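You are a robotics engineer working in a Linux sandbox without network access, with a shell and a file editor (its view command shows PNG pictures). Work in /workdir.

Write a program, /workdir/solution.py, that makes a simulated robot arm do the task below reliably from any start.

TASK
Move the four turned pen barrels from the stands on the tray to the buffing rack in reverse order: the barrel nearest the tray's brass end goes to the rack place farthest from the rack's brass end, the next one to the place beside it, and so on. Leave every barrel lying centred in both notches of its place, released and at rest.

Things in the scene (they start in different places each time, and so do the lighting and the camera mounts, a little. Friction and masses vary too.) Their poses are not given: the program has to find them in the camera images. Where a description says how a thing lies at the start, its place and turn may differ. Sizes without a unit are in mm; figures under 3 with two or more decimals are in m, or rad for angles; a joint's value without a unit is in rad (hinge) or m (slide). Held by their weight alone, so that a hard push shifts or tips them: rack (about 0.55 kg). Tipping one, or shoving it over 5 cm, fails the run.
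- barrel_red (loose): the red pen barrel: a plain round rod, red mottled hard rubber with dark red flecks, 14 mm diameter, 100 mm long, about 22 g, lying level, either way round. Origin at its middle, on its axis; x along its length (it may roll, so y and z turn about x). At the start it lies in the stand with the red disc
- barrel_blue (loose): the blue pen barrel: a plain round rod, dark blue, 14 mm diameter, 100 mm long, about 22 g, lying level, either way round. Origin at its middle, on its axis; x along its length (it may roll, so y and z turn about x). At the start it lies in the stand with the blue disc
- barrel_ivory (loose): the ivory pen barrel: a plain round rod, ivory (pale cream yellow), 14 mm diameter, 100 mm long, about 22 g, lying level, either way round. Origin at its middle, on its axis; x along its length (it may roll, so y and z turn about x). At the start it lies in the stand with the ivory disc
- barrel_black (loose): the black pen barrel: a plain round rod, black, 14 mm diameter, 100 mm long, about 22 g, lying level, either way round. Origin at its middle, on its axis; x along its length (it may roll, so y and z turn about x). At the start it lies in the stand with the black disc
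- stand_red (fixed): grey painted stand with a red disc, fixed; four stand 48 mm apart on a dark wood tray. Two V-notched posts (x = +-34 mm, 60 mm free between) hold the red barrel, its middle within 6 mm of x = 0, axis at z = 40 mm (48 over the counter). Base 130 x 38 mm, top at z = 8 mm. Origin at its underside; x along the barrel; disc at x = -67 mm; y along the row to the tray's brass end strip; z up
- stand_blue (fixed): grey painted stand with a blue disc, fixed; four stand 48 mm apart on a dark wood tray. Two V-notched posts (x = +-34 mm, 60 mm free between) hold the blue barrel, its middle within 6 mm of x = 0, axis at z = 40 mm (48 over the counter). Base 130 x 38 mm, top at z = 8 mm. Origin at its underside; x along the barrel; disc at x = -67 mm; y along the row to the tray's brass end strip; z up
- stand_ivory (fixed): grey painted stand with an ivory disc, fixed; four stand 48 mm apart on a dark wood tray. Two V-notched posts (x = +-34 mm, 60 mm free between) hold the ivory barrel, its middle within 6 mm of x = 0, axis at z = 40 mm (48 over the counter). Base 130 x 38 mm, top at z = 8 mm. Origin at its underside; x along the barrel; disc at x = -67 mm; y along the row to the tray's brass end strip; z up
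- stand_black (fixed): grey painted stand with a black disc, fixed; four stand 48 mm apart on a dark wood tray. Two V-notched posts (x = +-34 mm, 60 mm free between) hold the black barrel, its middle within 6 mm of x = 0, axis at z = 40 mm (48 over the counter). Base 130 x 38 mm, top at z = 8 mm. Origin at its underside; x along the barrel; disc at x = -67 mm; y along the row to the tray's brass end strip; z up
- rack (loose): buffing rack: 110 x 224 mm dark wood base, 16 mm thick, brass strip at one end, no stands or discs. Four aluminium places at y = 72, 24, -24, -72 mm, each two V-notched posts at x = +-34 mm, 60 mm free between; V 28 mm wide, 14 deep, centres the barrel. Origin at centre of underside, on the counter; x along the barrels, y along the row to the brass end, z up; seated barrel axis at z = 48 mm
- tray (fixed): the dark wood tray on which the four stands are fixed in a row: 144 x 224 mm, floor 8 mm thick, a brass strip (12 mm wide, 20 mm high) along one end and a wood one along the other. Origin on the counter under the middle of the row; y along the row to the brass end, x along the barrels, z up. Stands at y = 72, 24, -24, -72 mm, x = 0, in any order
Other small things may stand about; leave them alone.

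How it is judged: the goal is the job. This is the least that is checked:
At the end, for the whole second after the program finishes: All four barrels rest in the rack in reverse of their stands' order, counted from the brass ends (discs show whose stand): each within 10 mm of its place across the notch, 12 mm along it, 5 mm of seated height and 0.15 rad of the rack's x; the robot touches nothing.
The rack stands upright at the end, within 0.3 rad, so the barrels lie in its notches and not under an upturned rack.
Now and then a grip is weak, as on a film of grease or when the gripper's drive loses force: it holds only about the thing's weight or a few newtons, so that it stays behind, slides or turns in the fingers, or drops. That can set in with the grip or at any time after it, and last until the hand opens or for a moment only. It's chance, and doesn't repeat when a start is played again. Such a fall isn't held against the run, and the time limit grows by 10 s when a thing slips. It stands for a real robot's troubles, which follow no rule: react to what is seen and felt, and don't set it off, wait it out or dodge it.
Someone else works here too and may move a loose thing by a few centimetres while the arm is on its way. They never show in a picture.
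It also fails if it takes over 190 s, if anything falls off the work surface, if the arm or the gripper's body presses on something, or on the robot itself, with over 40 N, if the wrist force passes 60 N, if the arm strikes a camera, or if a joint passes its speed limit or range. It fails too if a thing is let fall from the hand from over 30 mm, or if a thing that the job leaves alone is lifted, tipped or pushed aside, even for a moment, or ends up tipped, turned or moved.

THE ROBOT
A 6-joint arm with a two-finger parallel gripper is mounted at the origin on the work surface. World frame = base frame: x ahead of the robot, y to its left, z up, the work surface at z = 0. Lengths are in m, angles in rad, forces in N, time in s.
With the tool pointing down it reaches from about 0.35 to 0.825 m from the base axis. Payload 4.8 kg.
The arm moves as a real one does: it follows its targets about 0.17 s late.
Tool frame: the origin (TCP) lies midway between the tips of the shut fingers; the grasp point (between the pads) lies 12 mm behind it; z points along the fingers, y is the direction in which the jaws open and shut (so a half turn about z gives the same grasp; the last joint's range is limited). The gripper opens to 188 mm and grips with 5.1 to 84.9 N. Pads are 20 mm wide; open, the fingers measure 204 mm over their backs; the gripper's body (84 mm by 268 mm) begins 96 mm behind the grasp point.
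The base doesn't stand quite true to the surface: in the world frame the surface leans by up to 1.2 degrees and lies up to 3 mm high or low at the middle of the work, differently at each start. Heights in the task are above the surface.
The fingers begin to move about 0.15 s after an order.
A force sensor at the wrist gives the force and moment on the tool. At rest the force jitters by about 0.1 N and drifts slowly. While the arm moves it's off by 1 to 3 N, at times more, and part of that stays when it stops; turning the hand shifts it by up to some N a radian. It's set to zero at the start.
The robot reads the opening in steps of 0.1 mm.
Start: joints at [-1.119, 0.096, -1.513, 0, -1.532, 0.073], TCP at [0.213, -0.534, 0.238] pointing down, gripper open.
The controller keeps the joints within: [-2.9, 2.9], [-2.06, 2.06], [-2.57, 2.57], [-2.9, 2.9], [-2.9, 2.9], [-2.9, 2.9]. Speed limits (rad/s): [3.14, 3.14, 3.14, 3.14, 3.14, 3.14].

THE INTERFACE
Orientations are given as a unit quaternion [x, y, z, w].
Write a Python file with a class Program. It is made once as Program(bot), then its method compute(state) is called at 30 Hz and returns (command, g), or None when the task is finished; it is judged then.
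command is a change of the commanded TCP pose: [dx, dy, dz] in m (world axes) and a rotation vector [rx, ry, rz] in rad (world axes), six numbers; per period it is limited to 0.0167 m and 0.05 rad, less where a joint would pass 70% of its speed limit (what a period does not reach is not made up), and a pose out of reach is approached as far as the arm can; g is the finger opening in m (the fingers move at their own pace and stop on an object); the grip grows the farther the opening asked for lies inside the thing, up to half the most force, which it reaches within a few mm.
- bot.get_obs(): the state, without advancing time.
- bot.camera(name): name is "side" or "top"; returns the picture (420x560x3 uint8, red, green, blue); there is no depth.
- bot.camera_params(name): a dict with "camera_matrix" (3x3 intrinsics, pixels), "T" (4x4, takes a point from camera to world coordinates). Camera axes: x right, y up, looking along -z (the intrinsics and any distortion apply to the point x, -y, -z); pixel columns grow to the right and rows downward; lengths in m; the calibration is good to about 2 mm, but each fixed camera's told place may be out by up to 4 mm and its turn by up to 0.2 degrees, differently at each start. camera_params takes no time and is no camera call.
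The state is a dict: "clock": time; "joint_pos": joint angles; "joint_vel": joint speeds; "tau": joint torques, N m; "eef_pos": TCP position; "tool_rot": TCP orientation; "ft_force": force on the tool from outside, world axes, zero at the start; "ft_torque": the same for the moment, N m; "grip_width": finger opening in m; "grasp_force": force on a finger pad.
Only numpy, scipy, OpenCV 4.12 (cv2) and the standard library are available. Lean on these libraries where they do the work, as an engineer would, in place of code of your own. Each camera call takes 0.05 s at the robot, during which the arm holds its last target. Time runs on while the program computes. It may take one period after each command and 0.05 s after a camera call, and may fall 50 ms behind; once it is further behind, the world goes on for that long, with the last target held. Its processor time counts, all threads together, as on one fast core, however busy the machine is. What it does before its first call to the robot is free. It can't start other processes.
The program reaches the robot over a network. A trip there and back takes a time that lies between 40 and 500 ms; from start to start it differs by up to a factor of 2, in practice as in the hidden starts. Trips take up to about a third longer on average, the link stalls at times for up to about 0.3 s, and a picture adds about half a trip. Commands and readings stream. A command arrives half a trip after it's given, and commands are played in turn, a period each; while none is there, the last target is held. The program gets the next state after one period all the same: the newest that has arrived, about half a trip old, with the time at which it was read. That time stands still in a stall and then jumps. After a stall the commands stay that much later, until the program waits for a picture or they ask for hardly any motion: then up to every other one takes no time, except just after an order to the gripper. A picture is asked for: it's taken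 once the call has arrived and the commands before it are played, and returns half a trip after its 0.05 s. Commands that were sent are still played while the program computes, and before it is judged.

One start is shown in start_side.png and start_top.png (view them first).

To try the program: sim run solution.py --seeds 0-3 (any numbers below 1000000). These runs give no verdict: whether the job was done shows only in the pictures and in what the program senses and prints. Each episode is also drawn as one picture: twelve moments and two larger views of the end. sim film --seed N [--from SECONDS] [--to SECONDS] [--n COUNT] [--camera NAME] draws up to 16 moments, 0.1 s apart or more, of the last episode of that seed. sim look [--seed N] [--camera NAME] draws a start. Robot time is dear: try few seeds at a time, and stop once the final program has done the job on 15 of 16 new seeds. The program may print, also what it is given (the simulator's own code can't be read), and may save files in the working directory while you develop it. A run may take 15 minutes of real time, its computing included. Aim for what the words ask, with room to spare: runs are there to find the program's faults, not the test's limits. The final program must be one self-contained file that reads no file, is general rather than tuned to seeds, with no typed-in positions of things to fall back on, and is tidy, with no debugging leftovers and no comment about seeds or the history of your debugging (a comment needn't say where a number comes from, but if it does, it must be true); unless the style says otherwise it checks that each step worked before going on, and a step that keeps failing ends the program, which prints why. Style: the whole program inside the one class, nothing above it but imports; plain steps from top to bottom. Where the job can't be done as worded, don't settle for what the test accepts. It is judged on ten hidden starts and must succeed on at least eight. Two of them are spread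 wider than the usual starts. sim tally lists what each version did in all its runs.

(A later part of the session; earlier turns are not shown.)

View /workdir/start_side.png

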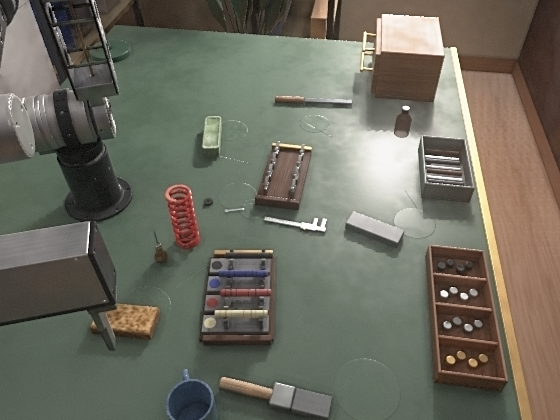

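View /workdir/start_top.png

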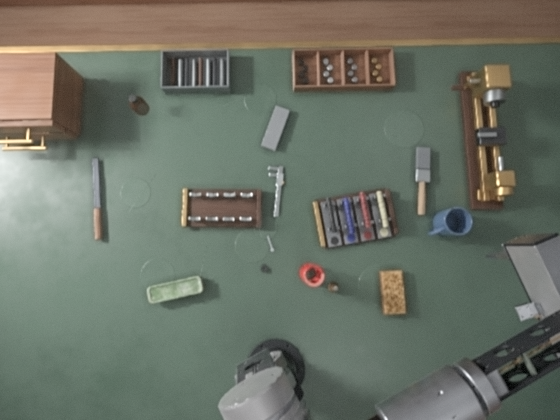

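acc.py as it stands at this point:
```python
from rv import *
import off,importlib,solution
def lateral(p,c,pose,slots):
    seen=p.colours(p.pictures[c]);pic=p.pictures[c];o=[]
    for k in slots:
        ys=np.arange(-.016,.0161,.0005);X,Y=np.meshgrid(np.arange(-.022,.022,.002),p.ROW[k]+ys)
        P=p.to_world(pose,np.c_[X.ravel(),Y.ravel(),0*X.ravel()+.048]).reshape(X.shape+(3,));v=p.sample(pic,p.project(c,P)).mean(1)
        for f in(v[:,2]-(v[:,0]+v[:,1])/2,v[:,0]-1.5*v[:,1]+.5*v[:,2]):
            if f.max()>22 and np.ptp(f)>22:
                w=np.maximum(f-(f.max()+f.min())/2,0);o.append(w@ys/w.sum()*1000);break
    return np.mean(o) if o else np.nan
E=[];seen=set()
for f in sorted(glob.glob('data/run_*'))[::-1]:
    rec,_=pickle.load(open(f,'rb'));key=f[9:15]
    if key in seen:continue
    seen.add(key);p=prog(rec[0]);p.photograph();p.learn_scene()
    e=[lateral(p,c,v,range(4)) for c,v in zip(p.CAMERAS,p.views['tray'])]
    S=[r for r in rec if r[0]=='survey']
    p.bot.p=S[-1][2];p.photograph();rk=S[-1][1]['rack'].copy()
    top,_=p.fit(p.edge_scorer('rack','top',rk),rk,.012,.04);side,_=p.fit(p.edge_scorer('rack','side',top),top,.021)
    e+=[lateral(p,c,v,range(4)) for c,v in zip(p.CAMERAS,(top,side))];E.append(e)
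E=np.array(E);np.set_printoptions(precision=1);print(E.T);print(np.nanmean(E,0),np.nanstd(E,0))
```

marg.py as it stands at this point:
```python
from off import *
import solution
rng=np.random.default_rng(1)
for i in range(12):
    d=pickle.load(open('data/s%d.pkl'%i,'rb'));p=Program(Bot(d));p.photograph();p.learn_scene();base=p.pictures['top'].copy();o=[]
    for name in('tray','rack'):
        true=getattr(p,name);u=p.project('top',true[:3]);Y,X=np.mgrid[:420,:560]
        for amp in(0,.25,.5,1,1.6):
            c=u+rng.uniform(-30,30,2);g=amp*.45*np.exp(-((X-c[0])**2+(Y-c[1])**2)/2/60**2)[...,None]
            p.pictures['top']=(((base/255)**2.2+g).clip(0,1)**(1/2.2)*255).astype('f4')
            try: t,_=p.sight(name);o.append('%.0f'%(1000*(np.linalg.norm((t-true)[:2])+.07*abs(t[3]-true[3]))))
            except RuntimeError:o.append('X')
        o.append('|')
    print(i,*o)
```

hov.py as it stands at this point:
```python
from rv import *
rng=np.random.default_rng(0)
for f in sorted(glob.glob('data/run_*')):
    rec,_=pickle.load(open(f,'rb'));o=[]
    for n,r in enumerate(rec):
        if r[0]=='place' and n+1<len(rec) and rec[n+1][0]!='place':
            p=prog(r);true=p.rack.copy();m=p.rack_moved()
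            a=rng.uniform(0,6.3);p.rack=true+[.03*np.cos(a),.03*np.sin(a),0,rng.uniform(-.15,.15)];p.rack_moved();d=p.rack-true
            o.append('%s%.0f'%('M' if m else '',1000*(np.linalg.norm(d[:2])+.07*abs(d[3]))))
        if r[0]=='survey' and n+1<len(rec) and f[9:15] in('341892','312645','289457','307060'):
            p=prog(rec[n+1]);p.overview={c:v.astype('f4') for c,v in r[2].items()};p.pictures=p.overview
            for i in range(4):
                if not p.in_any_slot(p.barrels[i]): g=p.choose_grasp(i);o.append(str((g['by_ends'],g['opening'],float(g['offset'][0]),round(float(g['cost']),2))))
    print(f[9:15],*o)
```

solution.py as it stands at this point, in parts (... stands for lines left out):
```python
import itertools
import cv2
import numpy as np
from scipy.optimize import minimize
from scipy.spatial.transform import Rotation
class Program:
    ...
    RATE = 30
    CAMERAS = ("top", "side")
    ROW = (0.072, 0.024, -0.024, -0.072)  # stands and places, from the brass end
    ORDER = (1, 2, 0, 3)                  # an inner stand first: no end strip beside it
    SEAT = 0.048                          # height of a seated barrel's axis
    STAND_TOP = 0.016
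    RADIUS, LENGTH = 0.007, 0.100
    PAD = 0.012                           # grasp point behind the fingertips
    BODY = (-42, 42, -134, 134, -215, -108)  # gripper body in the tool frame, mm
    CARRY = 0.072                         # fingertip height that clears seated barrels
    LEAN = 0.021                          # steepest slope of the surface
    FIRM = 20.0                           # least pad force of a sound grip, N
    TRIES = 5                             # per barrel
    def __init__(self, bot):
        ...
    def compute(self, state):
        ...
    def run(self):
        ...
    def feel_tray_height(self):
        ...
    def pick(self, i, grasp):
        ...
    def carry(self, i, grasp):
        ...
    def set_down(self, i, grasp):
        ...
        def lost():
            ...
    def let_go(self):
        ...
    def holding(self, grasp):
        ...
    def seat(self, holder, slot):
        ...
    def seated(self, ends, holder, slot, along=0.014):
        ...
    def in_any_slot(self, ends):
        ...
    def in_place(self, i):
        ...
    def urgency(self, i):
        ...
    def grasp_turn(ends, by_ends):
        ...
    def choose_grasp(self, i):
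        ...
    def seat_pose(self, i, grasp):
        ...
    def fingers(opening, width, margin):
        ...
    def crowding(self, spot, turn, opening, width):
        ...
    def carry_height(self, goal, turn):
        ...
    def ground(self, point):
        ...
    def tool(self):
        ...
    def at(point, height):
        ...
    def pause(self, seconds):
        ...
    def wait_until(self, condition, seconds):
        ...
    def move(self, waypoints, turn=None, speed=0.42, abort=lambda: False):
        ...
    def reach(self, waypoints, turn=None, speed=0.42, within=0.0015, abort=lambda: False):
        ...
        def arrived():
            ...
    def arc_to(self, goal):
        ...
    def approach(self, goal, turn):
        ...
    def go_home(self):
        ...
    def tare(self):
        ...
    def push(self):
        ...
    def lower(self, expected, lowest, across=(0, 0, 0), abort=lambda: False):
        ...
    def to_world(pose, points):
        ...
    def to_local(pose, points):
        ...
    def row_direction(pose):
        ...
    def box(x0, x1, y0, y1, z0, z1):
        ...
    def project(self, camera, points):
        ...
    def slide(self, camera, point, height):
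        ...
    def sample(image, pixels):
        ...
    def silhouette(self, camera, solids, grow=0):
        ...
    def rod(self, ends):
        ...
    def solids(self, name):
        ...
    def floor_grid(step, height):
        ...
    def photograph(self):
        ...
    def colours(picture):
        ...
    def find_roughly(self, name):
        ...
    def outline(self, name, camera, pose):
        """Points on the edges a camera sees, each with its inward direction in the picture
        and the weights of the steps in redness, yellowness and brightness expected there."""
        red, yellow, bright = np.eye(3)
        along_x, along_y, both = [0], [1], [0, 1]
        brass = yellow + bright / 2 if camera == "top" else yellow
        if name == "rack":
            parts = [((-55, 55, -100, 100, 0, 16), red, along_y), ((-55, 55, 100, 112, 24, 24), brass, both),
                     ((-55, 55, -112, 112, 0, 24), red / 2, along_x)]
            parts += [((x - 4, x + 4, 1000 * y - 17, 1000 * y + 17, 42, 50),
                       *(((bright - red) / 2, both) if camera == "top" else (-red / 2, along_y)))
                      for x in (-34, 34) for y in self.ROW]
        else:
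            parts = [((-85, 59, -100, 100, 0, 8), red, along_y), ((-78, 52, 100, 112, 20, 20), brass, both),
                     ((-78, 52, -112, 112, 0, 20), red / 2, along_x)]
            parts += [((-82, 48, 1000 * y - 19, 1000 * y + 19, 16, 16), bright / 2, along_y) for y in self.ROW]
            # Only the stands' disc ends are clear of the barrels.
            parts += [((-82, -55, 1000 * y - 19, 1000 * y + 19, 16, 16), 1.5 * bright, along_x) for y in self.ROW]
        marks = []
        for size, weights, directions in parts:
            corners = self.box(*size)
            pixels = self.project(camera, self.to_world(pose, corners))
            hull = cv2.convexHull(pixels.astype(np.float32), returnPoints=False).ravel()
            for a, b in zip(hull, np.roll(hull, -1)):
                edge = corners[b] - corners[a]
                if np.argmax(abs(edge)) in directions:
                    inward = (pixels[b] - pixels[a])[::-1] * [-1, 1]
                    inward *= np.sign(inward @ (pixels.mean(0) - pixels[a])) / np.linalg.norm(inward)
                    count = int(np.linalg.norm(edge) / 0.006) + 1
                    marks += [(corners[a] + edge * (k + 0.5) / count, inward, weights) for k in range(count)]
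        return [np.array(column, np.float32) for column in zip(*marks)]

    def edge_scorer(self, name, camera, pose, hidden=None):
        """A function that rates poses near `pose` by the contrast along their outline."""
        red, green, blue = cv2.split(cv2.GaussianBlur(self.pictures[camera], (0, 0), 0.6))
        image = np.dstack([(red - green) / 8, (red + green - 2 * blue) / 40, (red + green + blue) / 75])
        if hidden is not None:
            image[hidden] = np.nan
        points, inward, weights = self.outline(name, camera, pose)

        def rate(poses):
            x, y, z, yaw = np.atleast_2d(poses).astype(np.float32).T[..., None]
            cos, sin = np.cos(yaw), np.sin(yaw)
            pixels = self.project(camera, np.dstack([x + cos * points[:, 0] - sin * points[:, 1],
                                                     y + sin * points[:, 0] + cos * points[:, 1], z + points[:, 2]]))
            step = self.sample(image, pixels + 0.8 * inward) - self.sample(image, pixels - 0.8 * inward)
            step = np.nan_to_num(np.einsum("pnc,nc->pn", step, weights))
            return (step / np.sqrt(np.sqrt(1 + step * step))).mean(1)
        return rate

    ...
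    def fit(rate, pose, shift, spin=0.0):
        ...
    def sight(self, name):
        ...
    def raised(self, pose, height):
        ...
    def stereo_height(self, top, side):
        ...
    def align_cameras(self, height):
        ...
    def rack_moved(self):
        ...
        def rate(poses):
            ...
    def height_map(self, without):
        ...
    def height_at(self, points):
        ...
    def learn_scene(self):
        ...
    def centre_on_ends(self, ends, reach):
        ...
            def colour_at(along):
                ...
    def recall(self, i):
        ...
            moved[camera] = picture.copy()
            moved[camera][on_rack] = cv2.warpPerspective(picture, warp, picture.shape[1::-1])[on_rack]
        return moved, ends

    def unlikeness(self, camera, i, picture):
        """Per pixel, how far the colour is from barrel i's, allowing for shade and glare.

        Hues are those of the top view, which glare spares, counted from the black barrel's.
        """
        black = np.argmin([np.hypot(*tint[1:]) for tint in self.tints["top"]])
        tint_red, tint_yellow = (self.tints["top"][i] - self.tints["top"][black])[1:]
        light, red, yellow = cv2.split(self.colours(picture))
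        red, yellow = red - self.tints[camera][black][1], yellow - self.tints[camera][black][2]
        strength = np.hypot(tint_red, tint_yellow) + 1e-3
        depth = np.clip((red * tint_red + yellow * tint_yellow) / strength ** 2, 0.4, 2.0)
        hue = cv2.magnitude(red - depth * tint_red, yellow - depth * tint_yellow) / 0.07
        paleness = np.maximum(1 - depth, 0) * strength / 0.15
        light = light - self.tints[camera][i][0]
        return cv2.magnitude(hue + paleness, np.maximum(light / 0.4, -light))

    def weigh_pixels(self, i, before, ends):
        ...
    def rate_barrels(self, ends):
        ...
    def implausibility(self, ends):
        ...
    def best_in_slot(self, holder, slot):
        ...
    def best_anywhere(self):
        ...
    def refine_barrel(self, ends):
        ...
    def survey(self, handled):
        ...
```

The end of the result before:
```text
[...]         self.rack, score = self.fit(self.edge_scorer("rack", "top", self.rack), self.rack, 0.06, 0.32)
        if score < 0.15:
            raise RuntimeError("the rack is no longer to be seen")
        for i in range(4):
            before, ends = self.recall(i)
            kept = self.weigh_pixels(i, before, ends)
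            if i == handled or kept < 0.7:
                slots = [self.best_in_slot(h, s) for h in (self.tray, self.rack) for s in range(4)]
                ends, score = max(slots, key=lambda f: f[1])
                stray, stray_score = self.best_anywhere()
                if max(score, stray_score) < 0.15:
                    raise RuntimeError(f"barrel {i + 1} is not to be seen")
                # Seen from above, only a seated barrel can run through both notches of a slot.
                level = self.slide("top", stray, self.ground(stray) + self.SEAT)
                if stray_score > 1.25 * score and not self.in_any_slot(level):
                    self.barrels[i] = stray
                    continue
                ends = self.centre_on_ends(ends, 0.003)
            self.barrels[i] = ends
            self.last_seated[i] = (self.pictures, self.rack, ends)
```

```bash
cd /workdir; python3 - <<'E'
s=open('solution.py').read()
def R(a,b):
    global s
    assert s.count(a)==1,a
    s=s.replace(a,b)
R("            image[hidden] = np.nan\n","            image[..., 2] = 0  # the shiny arm is in view: trust hues only\n            image[hidden] = np.nan\n")
R("Hues are those of the top view, which glare spares, counted","Hues are those of the top view, which has less glare, counted")
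open('solution.py','w').write(s)
E
sed -i "s/            a=rng.uniform(0,6.3);p.rack=true/            e=[]\n            for a in rng.uniform(0,6.3)+np.array([0,2.1,4.2]): p.rack=true/; s/;d=p.rack-true$/;d=p.rack-true;e.append(1000*(np.linalg.norm(d[:2])+.07*abs(d[3])))/; s/,1000\*(np.linalg.norm(d\[:2\])+.07\*abs(d\[3\]))))$/,max(e)))/; s/if r\[0\]=='survey' and/if 0 and/" hov.py; python3 hov.py
```

```text
283842 3 1 2 1
289457 5 28 15 0
290081 3 2 1 2
295273 6 1 1 1 1
296638 3 3
303119 2 2 1 2
306965 3 2 19 2
306965 3 2 4 2
307060
307060 5 3 3 2
312629 3 4
312645 2 3 2 1
313144 1 1 2 1 1
317737 1 1 3 1
322066 4 4 15 3
337030 1 1 1 1
337030 2 1 1 5
341892 2 3 1 5
349904 1 5 3 1 1 1 1
349904 2 4 1 9
351809 1 2 1 2
```

```bash
cd /workdir; python3 - <<'E'
s=open('solution.py').read()
def R(a,b):
    global s
    assert s.count(a)==1,a
    s=s.replace(a,b)
R('''                     ((-55, 55, -112, 112, 0, 24), red / 2, along_x)]
            parts += [((x - 4, x + 4, 1000 * y - 17, 1000 * y + 17, 42, 50),
                       *(((bright - red) / 2, both) if camera == "top" else (-red / 2, along_y)))
                      for x in (-34, 34) for y in self.ROW]
''','''                     ((-55, 55, -112, 112, 0, 24), red, along_x)]
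            posts = [(x - 4, x + 4, 1000 * y - 17, 1000 * y + 17, 40, 48) for x in (-34, 34) for y in self.ROW]
            parts += [(post, -red / 2, along_y) for post in posts]
            if camera == "top":
                parts += [(post, bright, along_x) for post in posts]
''')
open('solution.py','w').write(s)
E
python3 acc.py > o1.txt & python3 marg.py > o2.txt & python3 hov.py; wait; cat o1.txt o2.txt
```

```text
283842 3 1 2 1
289457 6 5 M13 2
290081 3 2 2 1
295273 5 1 1 1 1
296638 3 4
303119 2 3 1 2
306965 3 2 4 2
306965 4 2 5 2
307060
307060 6 2 3 2
312629 2 3
312645 2 3 2 2
313144 1 1 1 1 1
317737 1 1 2 2
322066 2 4 3 2
337030 1 1 1 1
337030 1 1 1 4
341892 1 3 1 2
349904 2 5 3 1 1 2 2
349904 2 7 1 10
351809 1 2 1 2
[[  0.9   0.7   0.8   1.    0.8   0.    1.9   0.6   0.1   0.7  -0.6   0.5  -0.4   1.5   0.   -1.    0.3]
 [  1.1   nan   0.5  -0.5   2.   -0.6   0.1  -0.2   1.4   0.9   1.4  -0.7   2.4   2.4   1.8  -0.1  -0.3]
 [  0.9   0.4   0.6   1.3   0.5  -0.2   1.3   0.9   0.1  -0.3  -0.1   0.9  -0.8   0.6   1.   -0.9  -0.1]
 [  2.3  -0.8  -1.5   0.8 -13.5   3.8  -1.1  -2.2   nan  -3.7  -2.9  -1.4   nan  -2.2  -1.1  -0.7  -6.3]]
[ 0.5  0.7  0.4 -2. ] [0.7 1.1 0.7 3.8]
0 2 2 2 2 1 | 2 2 2 2 1 |
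1 1 1 1 1 2 | 0 1 1 1 1 |
2 0 0 0 1 1 | 0 1 1 1 1 |
3 1 1 1 1 1 | 2 2 2 2 1 |
4 0 0 0 0 1 | 1 0 0 0 0 |
5 1 1 1 1 1 | 1 2 2 3 2 |
6 1 1 1 2 1 | 0 1 0 0 1 |
7 0 1 1 1 1 | 1 1 2 2 2 |
8 1 1 1 1 1 | 0 0 0 0 1 |
9 0 0 1 1 1 | 0 1 1 2 X |
10 1 1 1 1 2 | 1 1 1 1 1 |
11 0 0 0 0 X | 1 0 1 1 1 |
```

```bash
cd /workdir; md5sum solution.py; sim run solution.py --seeds 200-203 > f1.txt & sim run solution.py --seeds 204-207 > f2.txt; wait; cat f1.txt f2.txt
```

```text
c43b09efb882c9de2fe11631c41fb4fb  solution.py
seed 200: ran (115.17 s, 8.19 s of it while the program computed)
  peaks (forces smoothed over 0.04 s; joint_speed as a share of its limit): {'wrist_N': 9.78, 'joint_speed': 0.26}
  printed:
    Done: all barrels are seen in their places, off centre by 1, -3, -2, 1 mm.
seed 201: ran (114.7 s, 8.07 s of it while the program computed)
  peaks (forces smoothed over 0.04 s; joint_speed as a share of its limit): {'wrist_N': 11.73, 'joint_speed': 0.24}
  printed:
    Done: all barrels are seen in their places, off centre by -3, -0, -0, 3 mm.
seed 202: ran (116.98 s, 8.52 s of it while the program computed)
  peaks (forces smoothed over 0.04 s; joint_speed as a share of its limit): {'wrist_N': 13.53, 'joint_speed': 0.28}
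  printed:
    Done: all barrels are seen in their places, off centre by -1, -1, -1, -1 mm.
seed 203: ran (140.63 s, 9.4 s of it while the program computed)
  peaks (forces smoothed over 0.04 s; joint_speed as a share of its limit): {'wrist_N': 10.09, 'joint_speed': 0.27}; upsets: ['rack was moved 23 mm at 24.9 s']
  printed:
    Barrel 2: the grip is weak; gripping again.
    The rack has been moved; following it.
    Done: all barrels are seen in their places, off centre by -2, -3, -1, -2 mm.
seed 200 drawn, picture: /workdir/pics/film_49_200.png
seed 201 drawn, picture: /workdir/pics/film_49_201.png
seed 202 drawn, picture: /workdir/pics/film_49_202.png
seed 203 drawn, picture: /workdir/pics/film_49_203.png
4 run
seed 204: ran (115.27 s, 7.72 s of it while the program computed)
  peaks (forces smoothed over 0.04 s; joint_speed as a share of its limit): {'wrist_N': 8.53, 'joint_speed': 0.28}
  printed:
    Done: all barrels are seen in their places, off centre by 2, 1, 0, 0 mm.
seed 205: ran (138.65 s, 9.4 s of it while the program computed)
  peaks (forces smoothed over 0.04 s; joint_speed as a share of its limit): {'wrist_N': 10.1, 'joint_speed': 0.24}; upsets: ['rack was moved 21 mm at 20.4 s']
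  printed:
    The rack has been moved; following it.
    Done: all barrels are seen in their places, off centre by -1, -1, 1, 0 mm.
seed 206: ran (111.5 s, 9.92 s of it while the program computed)
  peaks (forces smoothed over 0.04 s; joint_speed as a share of its limit): {'wrist_N': 8.29, 'joint_speed': 0.23}; upsets: ['rack was moved 22 mm at 18.1 s']
  printed:
    The rack has been moved; following it.
    Done: all barrels are seen in their places, off centre by -3, -2, -3, -1 mm.
seed 207: ran (135.32 s, 11.48 s of it while the program computed)
  peaks (forces smoothed over 0.04 s; joint_speed as a share of its limit): {'wrist_N': 11.7, 'joint_speed': 0.28}; upsets: ['rack was moved 16 mm at 16.5 s']
  printed:
    The rack has been moved; following it.
    Done: all barrels are seen in their places, off centre by -0, 4, -0, -1 mm.
seed 204 drawn, picture: /workdir/pics/film_45_204.png
seed 205 drawn, picture: /workdir/pics/film_45_205.png
seed 206 drawn, picture: /workdir/pics/film_45_206.png
seed 207 drawn, picture: /workdir/pics/film_45_207.png
4 run
```

```bash
cd /workdir; sim run solution.py --seeds 208-211 > f3.txt & sim run solution.py --seeds 212-215 > f4.txt; wait; cat f3.txt f4.txt; sim tally | tail -3; python3 - <<'E'
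import cv2,glob,numpy as np
T=[]
for s in range(200,216):
    im=cv2.imread(glob.glob('pics/film_*_%d.png'%s)[0]);H=im.shape[0]
    a=cv2.resize(im[H-450+90:H-450+290,110:470],None,fx=1.35,fy=1.35,interpolation=cv2.INTER_CUBIC);cv2.putText(a,str(s),(5,262),0,.7,(0,255,255),2);T.append(a)
cv2.imwrite('z.png',np.vstack([np.hstack(T[k:k+4]) for k in range(0,16,4)]))
E
```

View /workdir/z.png

```text
seed 208: ran (116.66 s, 7.96 s of it while the program computed)
  peaks (forces smoothed over 0.04 s; joint_speed as a share of its limit): {'wrist_N': 11.55, 'joint_speed': 0.24}
  printed:
    Done: all barrels are seen in their places, off centre by 0, -5, -1, -1 mm.
seed 209: ran (109.76 s, 9.31 s of it while the program computed)
  peaks (forces smoothed over 0.04 s; joint_speed as a share of its limit): {'wrist_N': 13.32, 'joint_speed': 0.26}
  printed:
    Done: all barrels are seen in their places, off centre by 3, -0, 1, 3 mm.
seed 210: ran (117.8 s, 9.82 s of it while the program computed)
  peaks (forces smoothed over 0.04 s; joint_speed as a share of its limit): {'wrist_N': 10.89, 'joint_speed': 0.27}; upsets: ['rack was moved 23 mm at 17.7 s']
  printed:
    The rack has been moved; following it.
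    Done: all barrels are seen in their places, off centre by 0, 2, 1, -0 mm.
seed 211: ran (108.38 s, 10.5 s of it while the program computed)
  peaks (forces smoothed over 0.04 s; joint_speed as a share of its limit): {'wrist_N': 13.23, 'joint_speed': 0.25}; upsets: ['rack was moved 22 mm at 18.8 s']
  printed:
    The rack has been moved; following it.
    Done: all barrels are seen in their places, off centre by -2, 0, 0, -1 mm.
seed 208 drawn, picture: /workdir/pics/film_55_208.png
seed 209 drawn, picture: /workdir/pics/film_55_209.png
seed 210 drawn, picture: /workdir/pics/film_55_210.png
seed 211 drawn, picture: /workdir/pics/film_55_211.png
4 run
seed 212: ran (119.63 s, 8.85 s of it while the program computed)
  peaks (forces smoothed over 0.04 s; joint_speed as a share of its limit): {'wrist_N': 13.77, 'joint_speed': 0.27}
  printed:
    Done: all barrels are seen in their places, off centre by -1, -1, 0, 1 mm.
seed 213: ran (125.21 s, 8.75 s of it while the program computed)
  peaks (forces smoothed over 0.04 s; joint_speed as a share of its limit): {'wrist_N': 12.05, 'joint_speed': 0.26}
  printed:
    Done: all barrels are seen in their places, off centre by -0, -0, -2, 0 mm.
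seed 214: ran (110.17 s, 9.91 s of it while the program computed)
  peaks (forces smoothed over 0.04 s; joint_speed as a share of its limit): {'wrist_N': 19.0, 'joint_speed': 0.28}; upsets: ['rack was moved 24 mm at 18.9 s']
  printed:
    The rack has been moved; following it.
    Done: all barrels are seen in their places, off centre by -1, -2, -0, -1 mm.
seed 215: ran (115.56 s, 9.82 s of it while the program computed)
  peaks (forces smoothed over 0.04 s; joint_speed as a share of its limit): {'wrist_N': 14.03, 'joint_speed': 0.28}; upsets: ['rack was moved 25 mm at 18.5 s']
  printed:
    The rack has been moved; following it.
    Done: all barrels are seen in their places, off centre by -1, -4, -2, -1 mm.
seed 212 drawn, picture: /workdir/pics/film_57_212.png
seed 213 drawn, picture: /workdir/pics/film_57_213.png
seed 214 drawn, picture: /workdir/pics/film_57_214.png
seed 215 drawn, picture: /workdir/pics/film_57_215.png
4 run
version 11, dev.py: 2 runs, on seeds 101,103; peak wrist force 12 N, highest fall 0 mm, largest shift of a thing to be left alone 0 mm
version 12, dev.py: 3 runs, on seeds 104-106; peak wrist force 18 N, highest fall 89 mm, largest shift of a thing to be left alone 0 mm
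version 13, solution.py as it stands: 16 runs, on seeds 200-215; peak wrist force 19 N, highest fall 1 mm, largest shift of a thing to be left alone 0 mm
```

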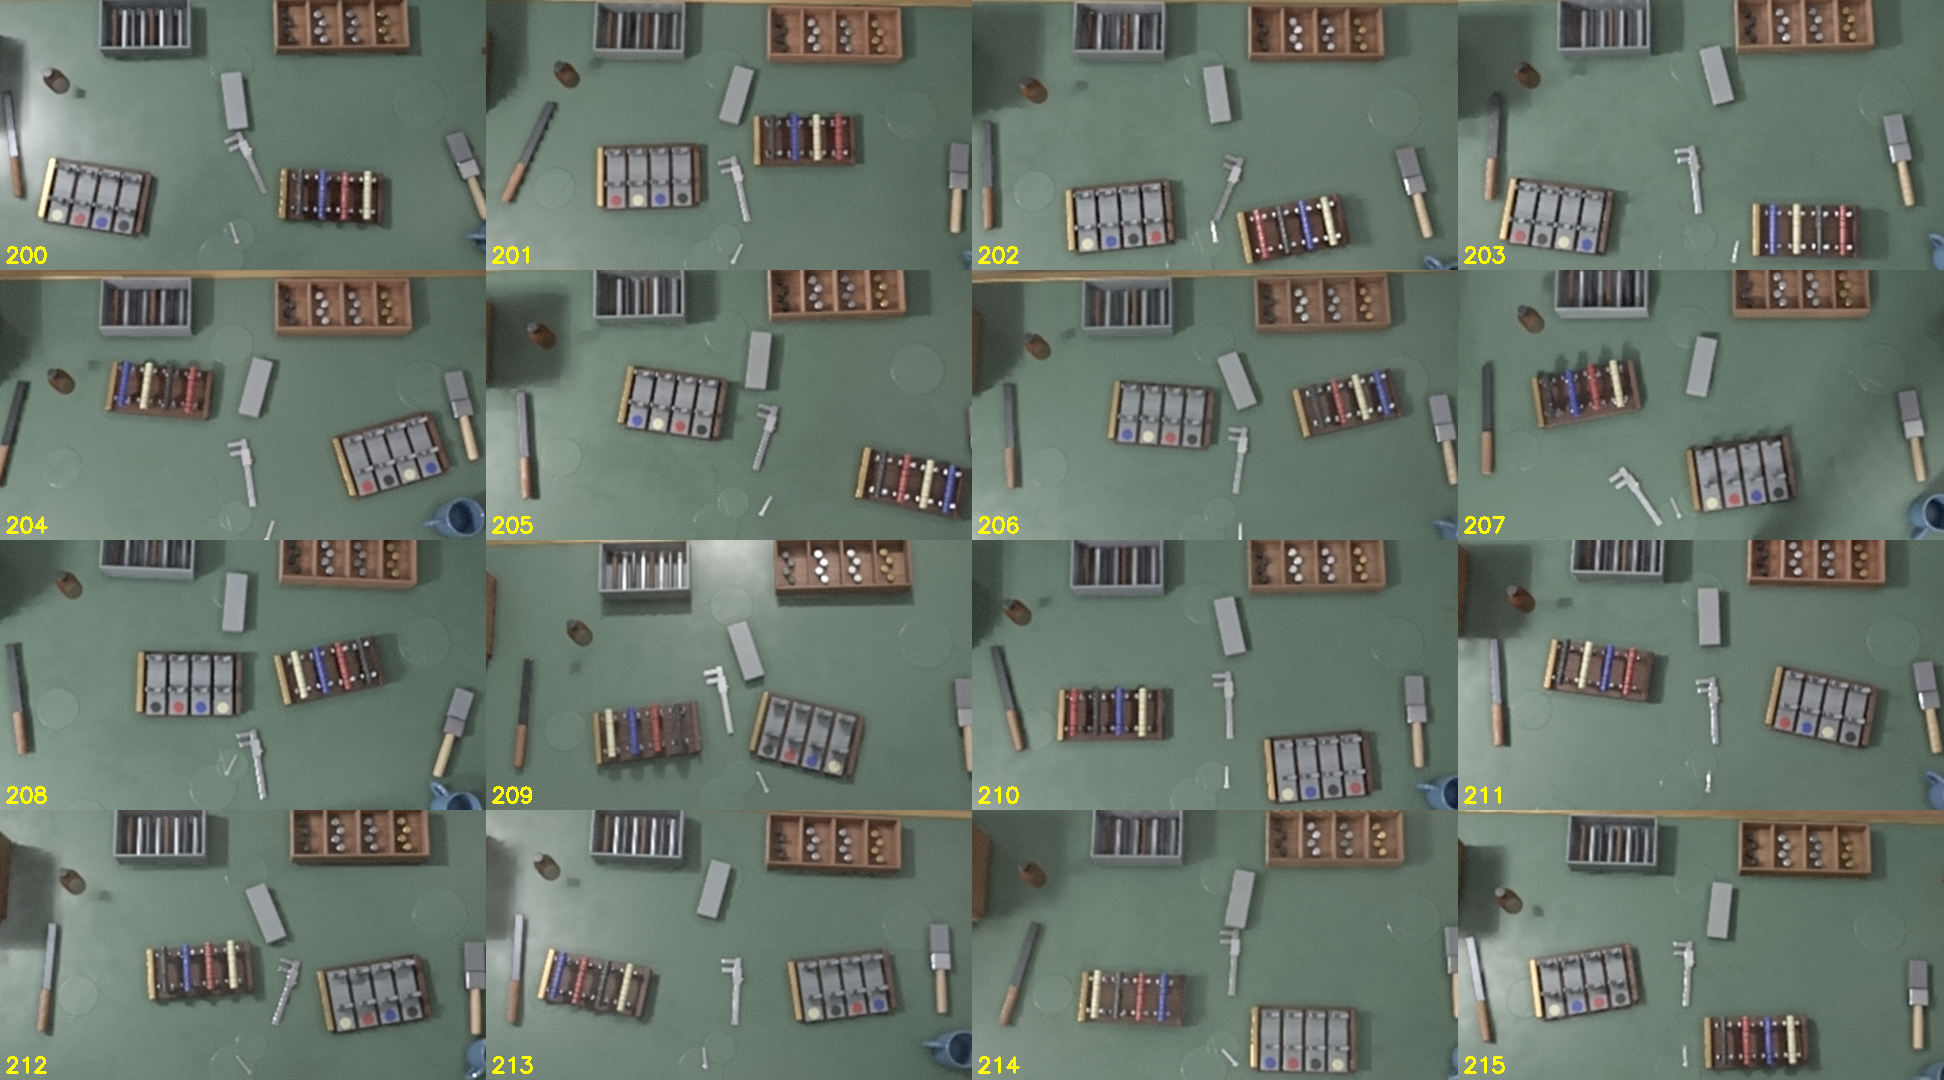

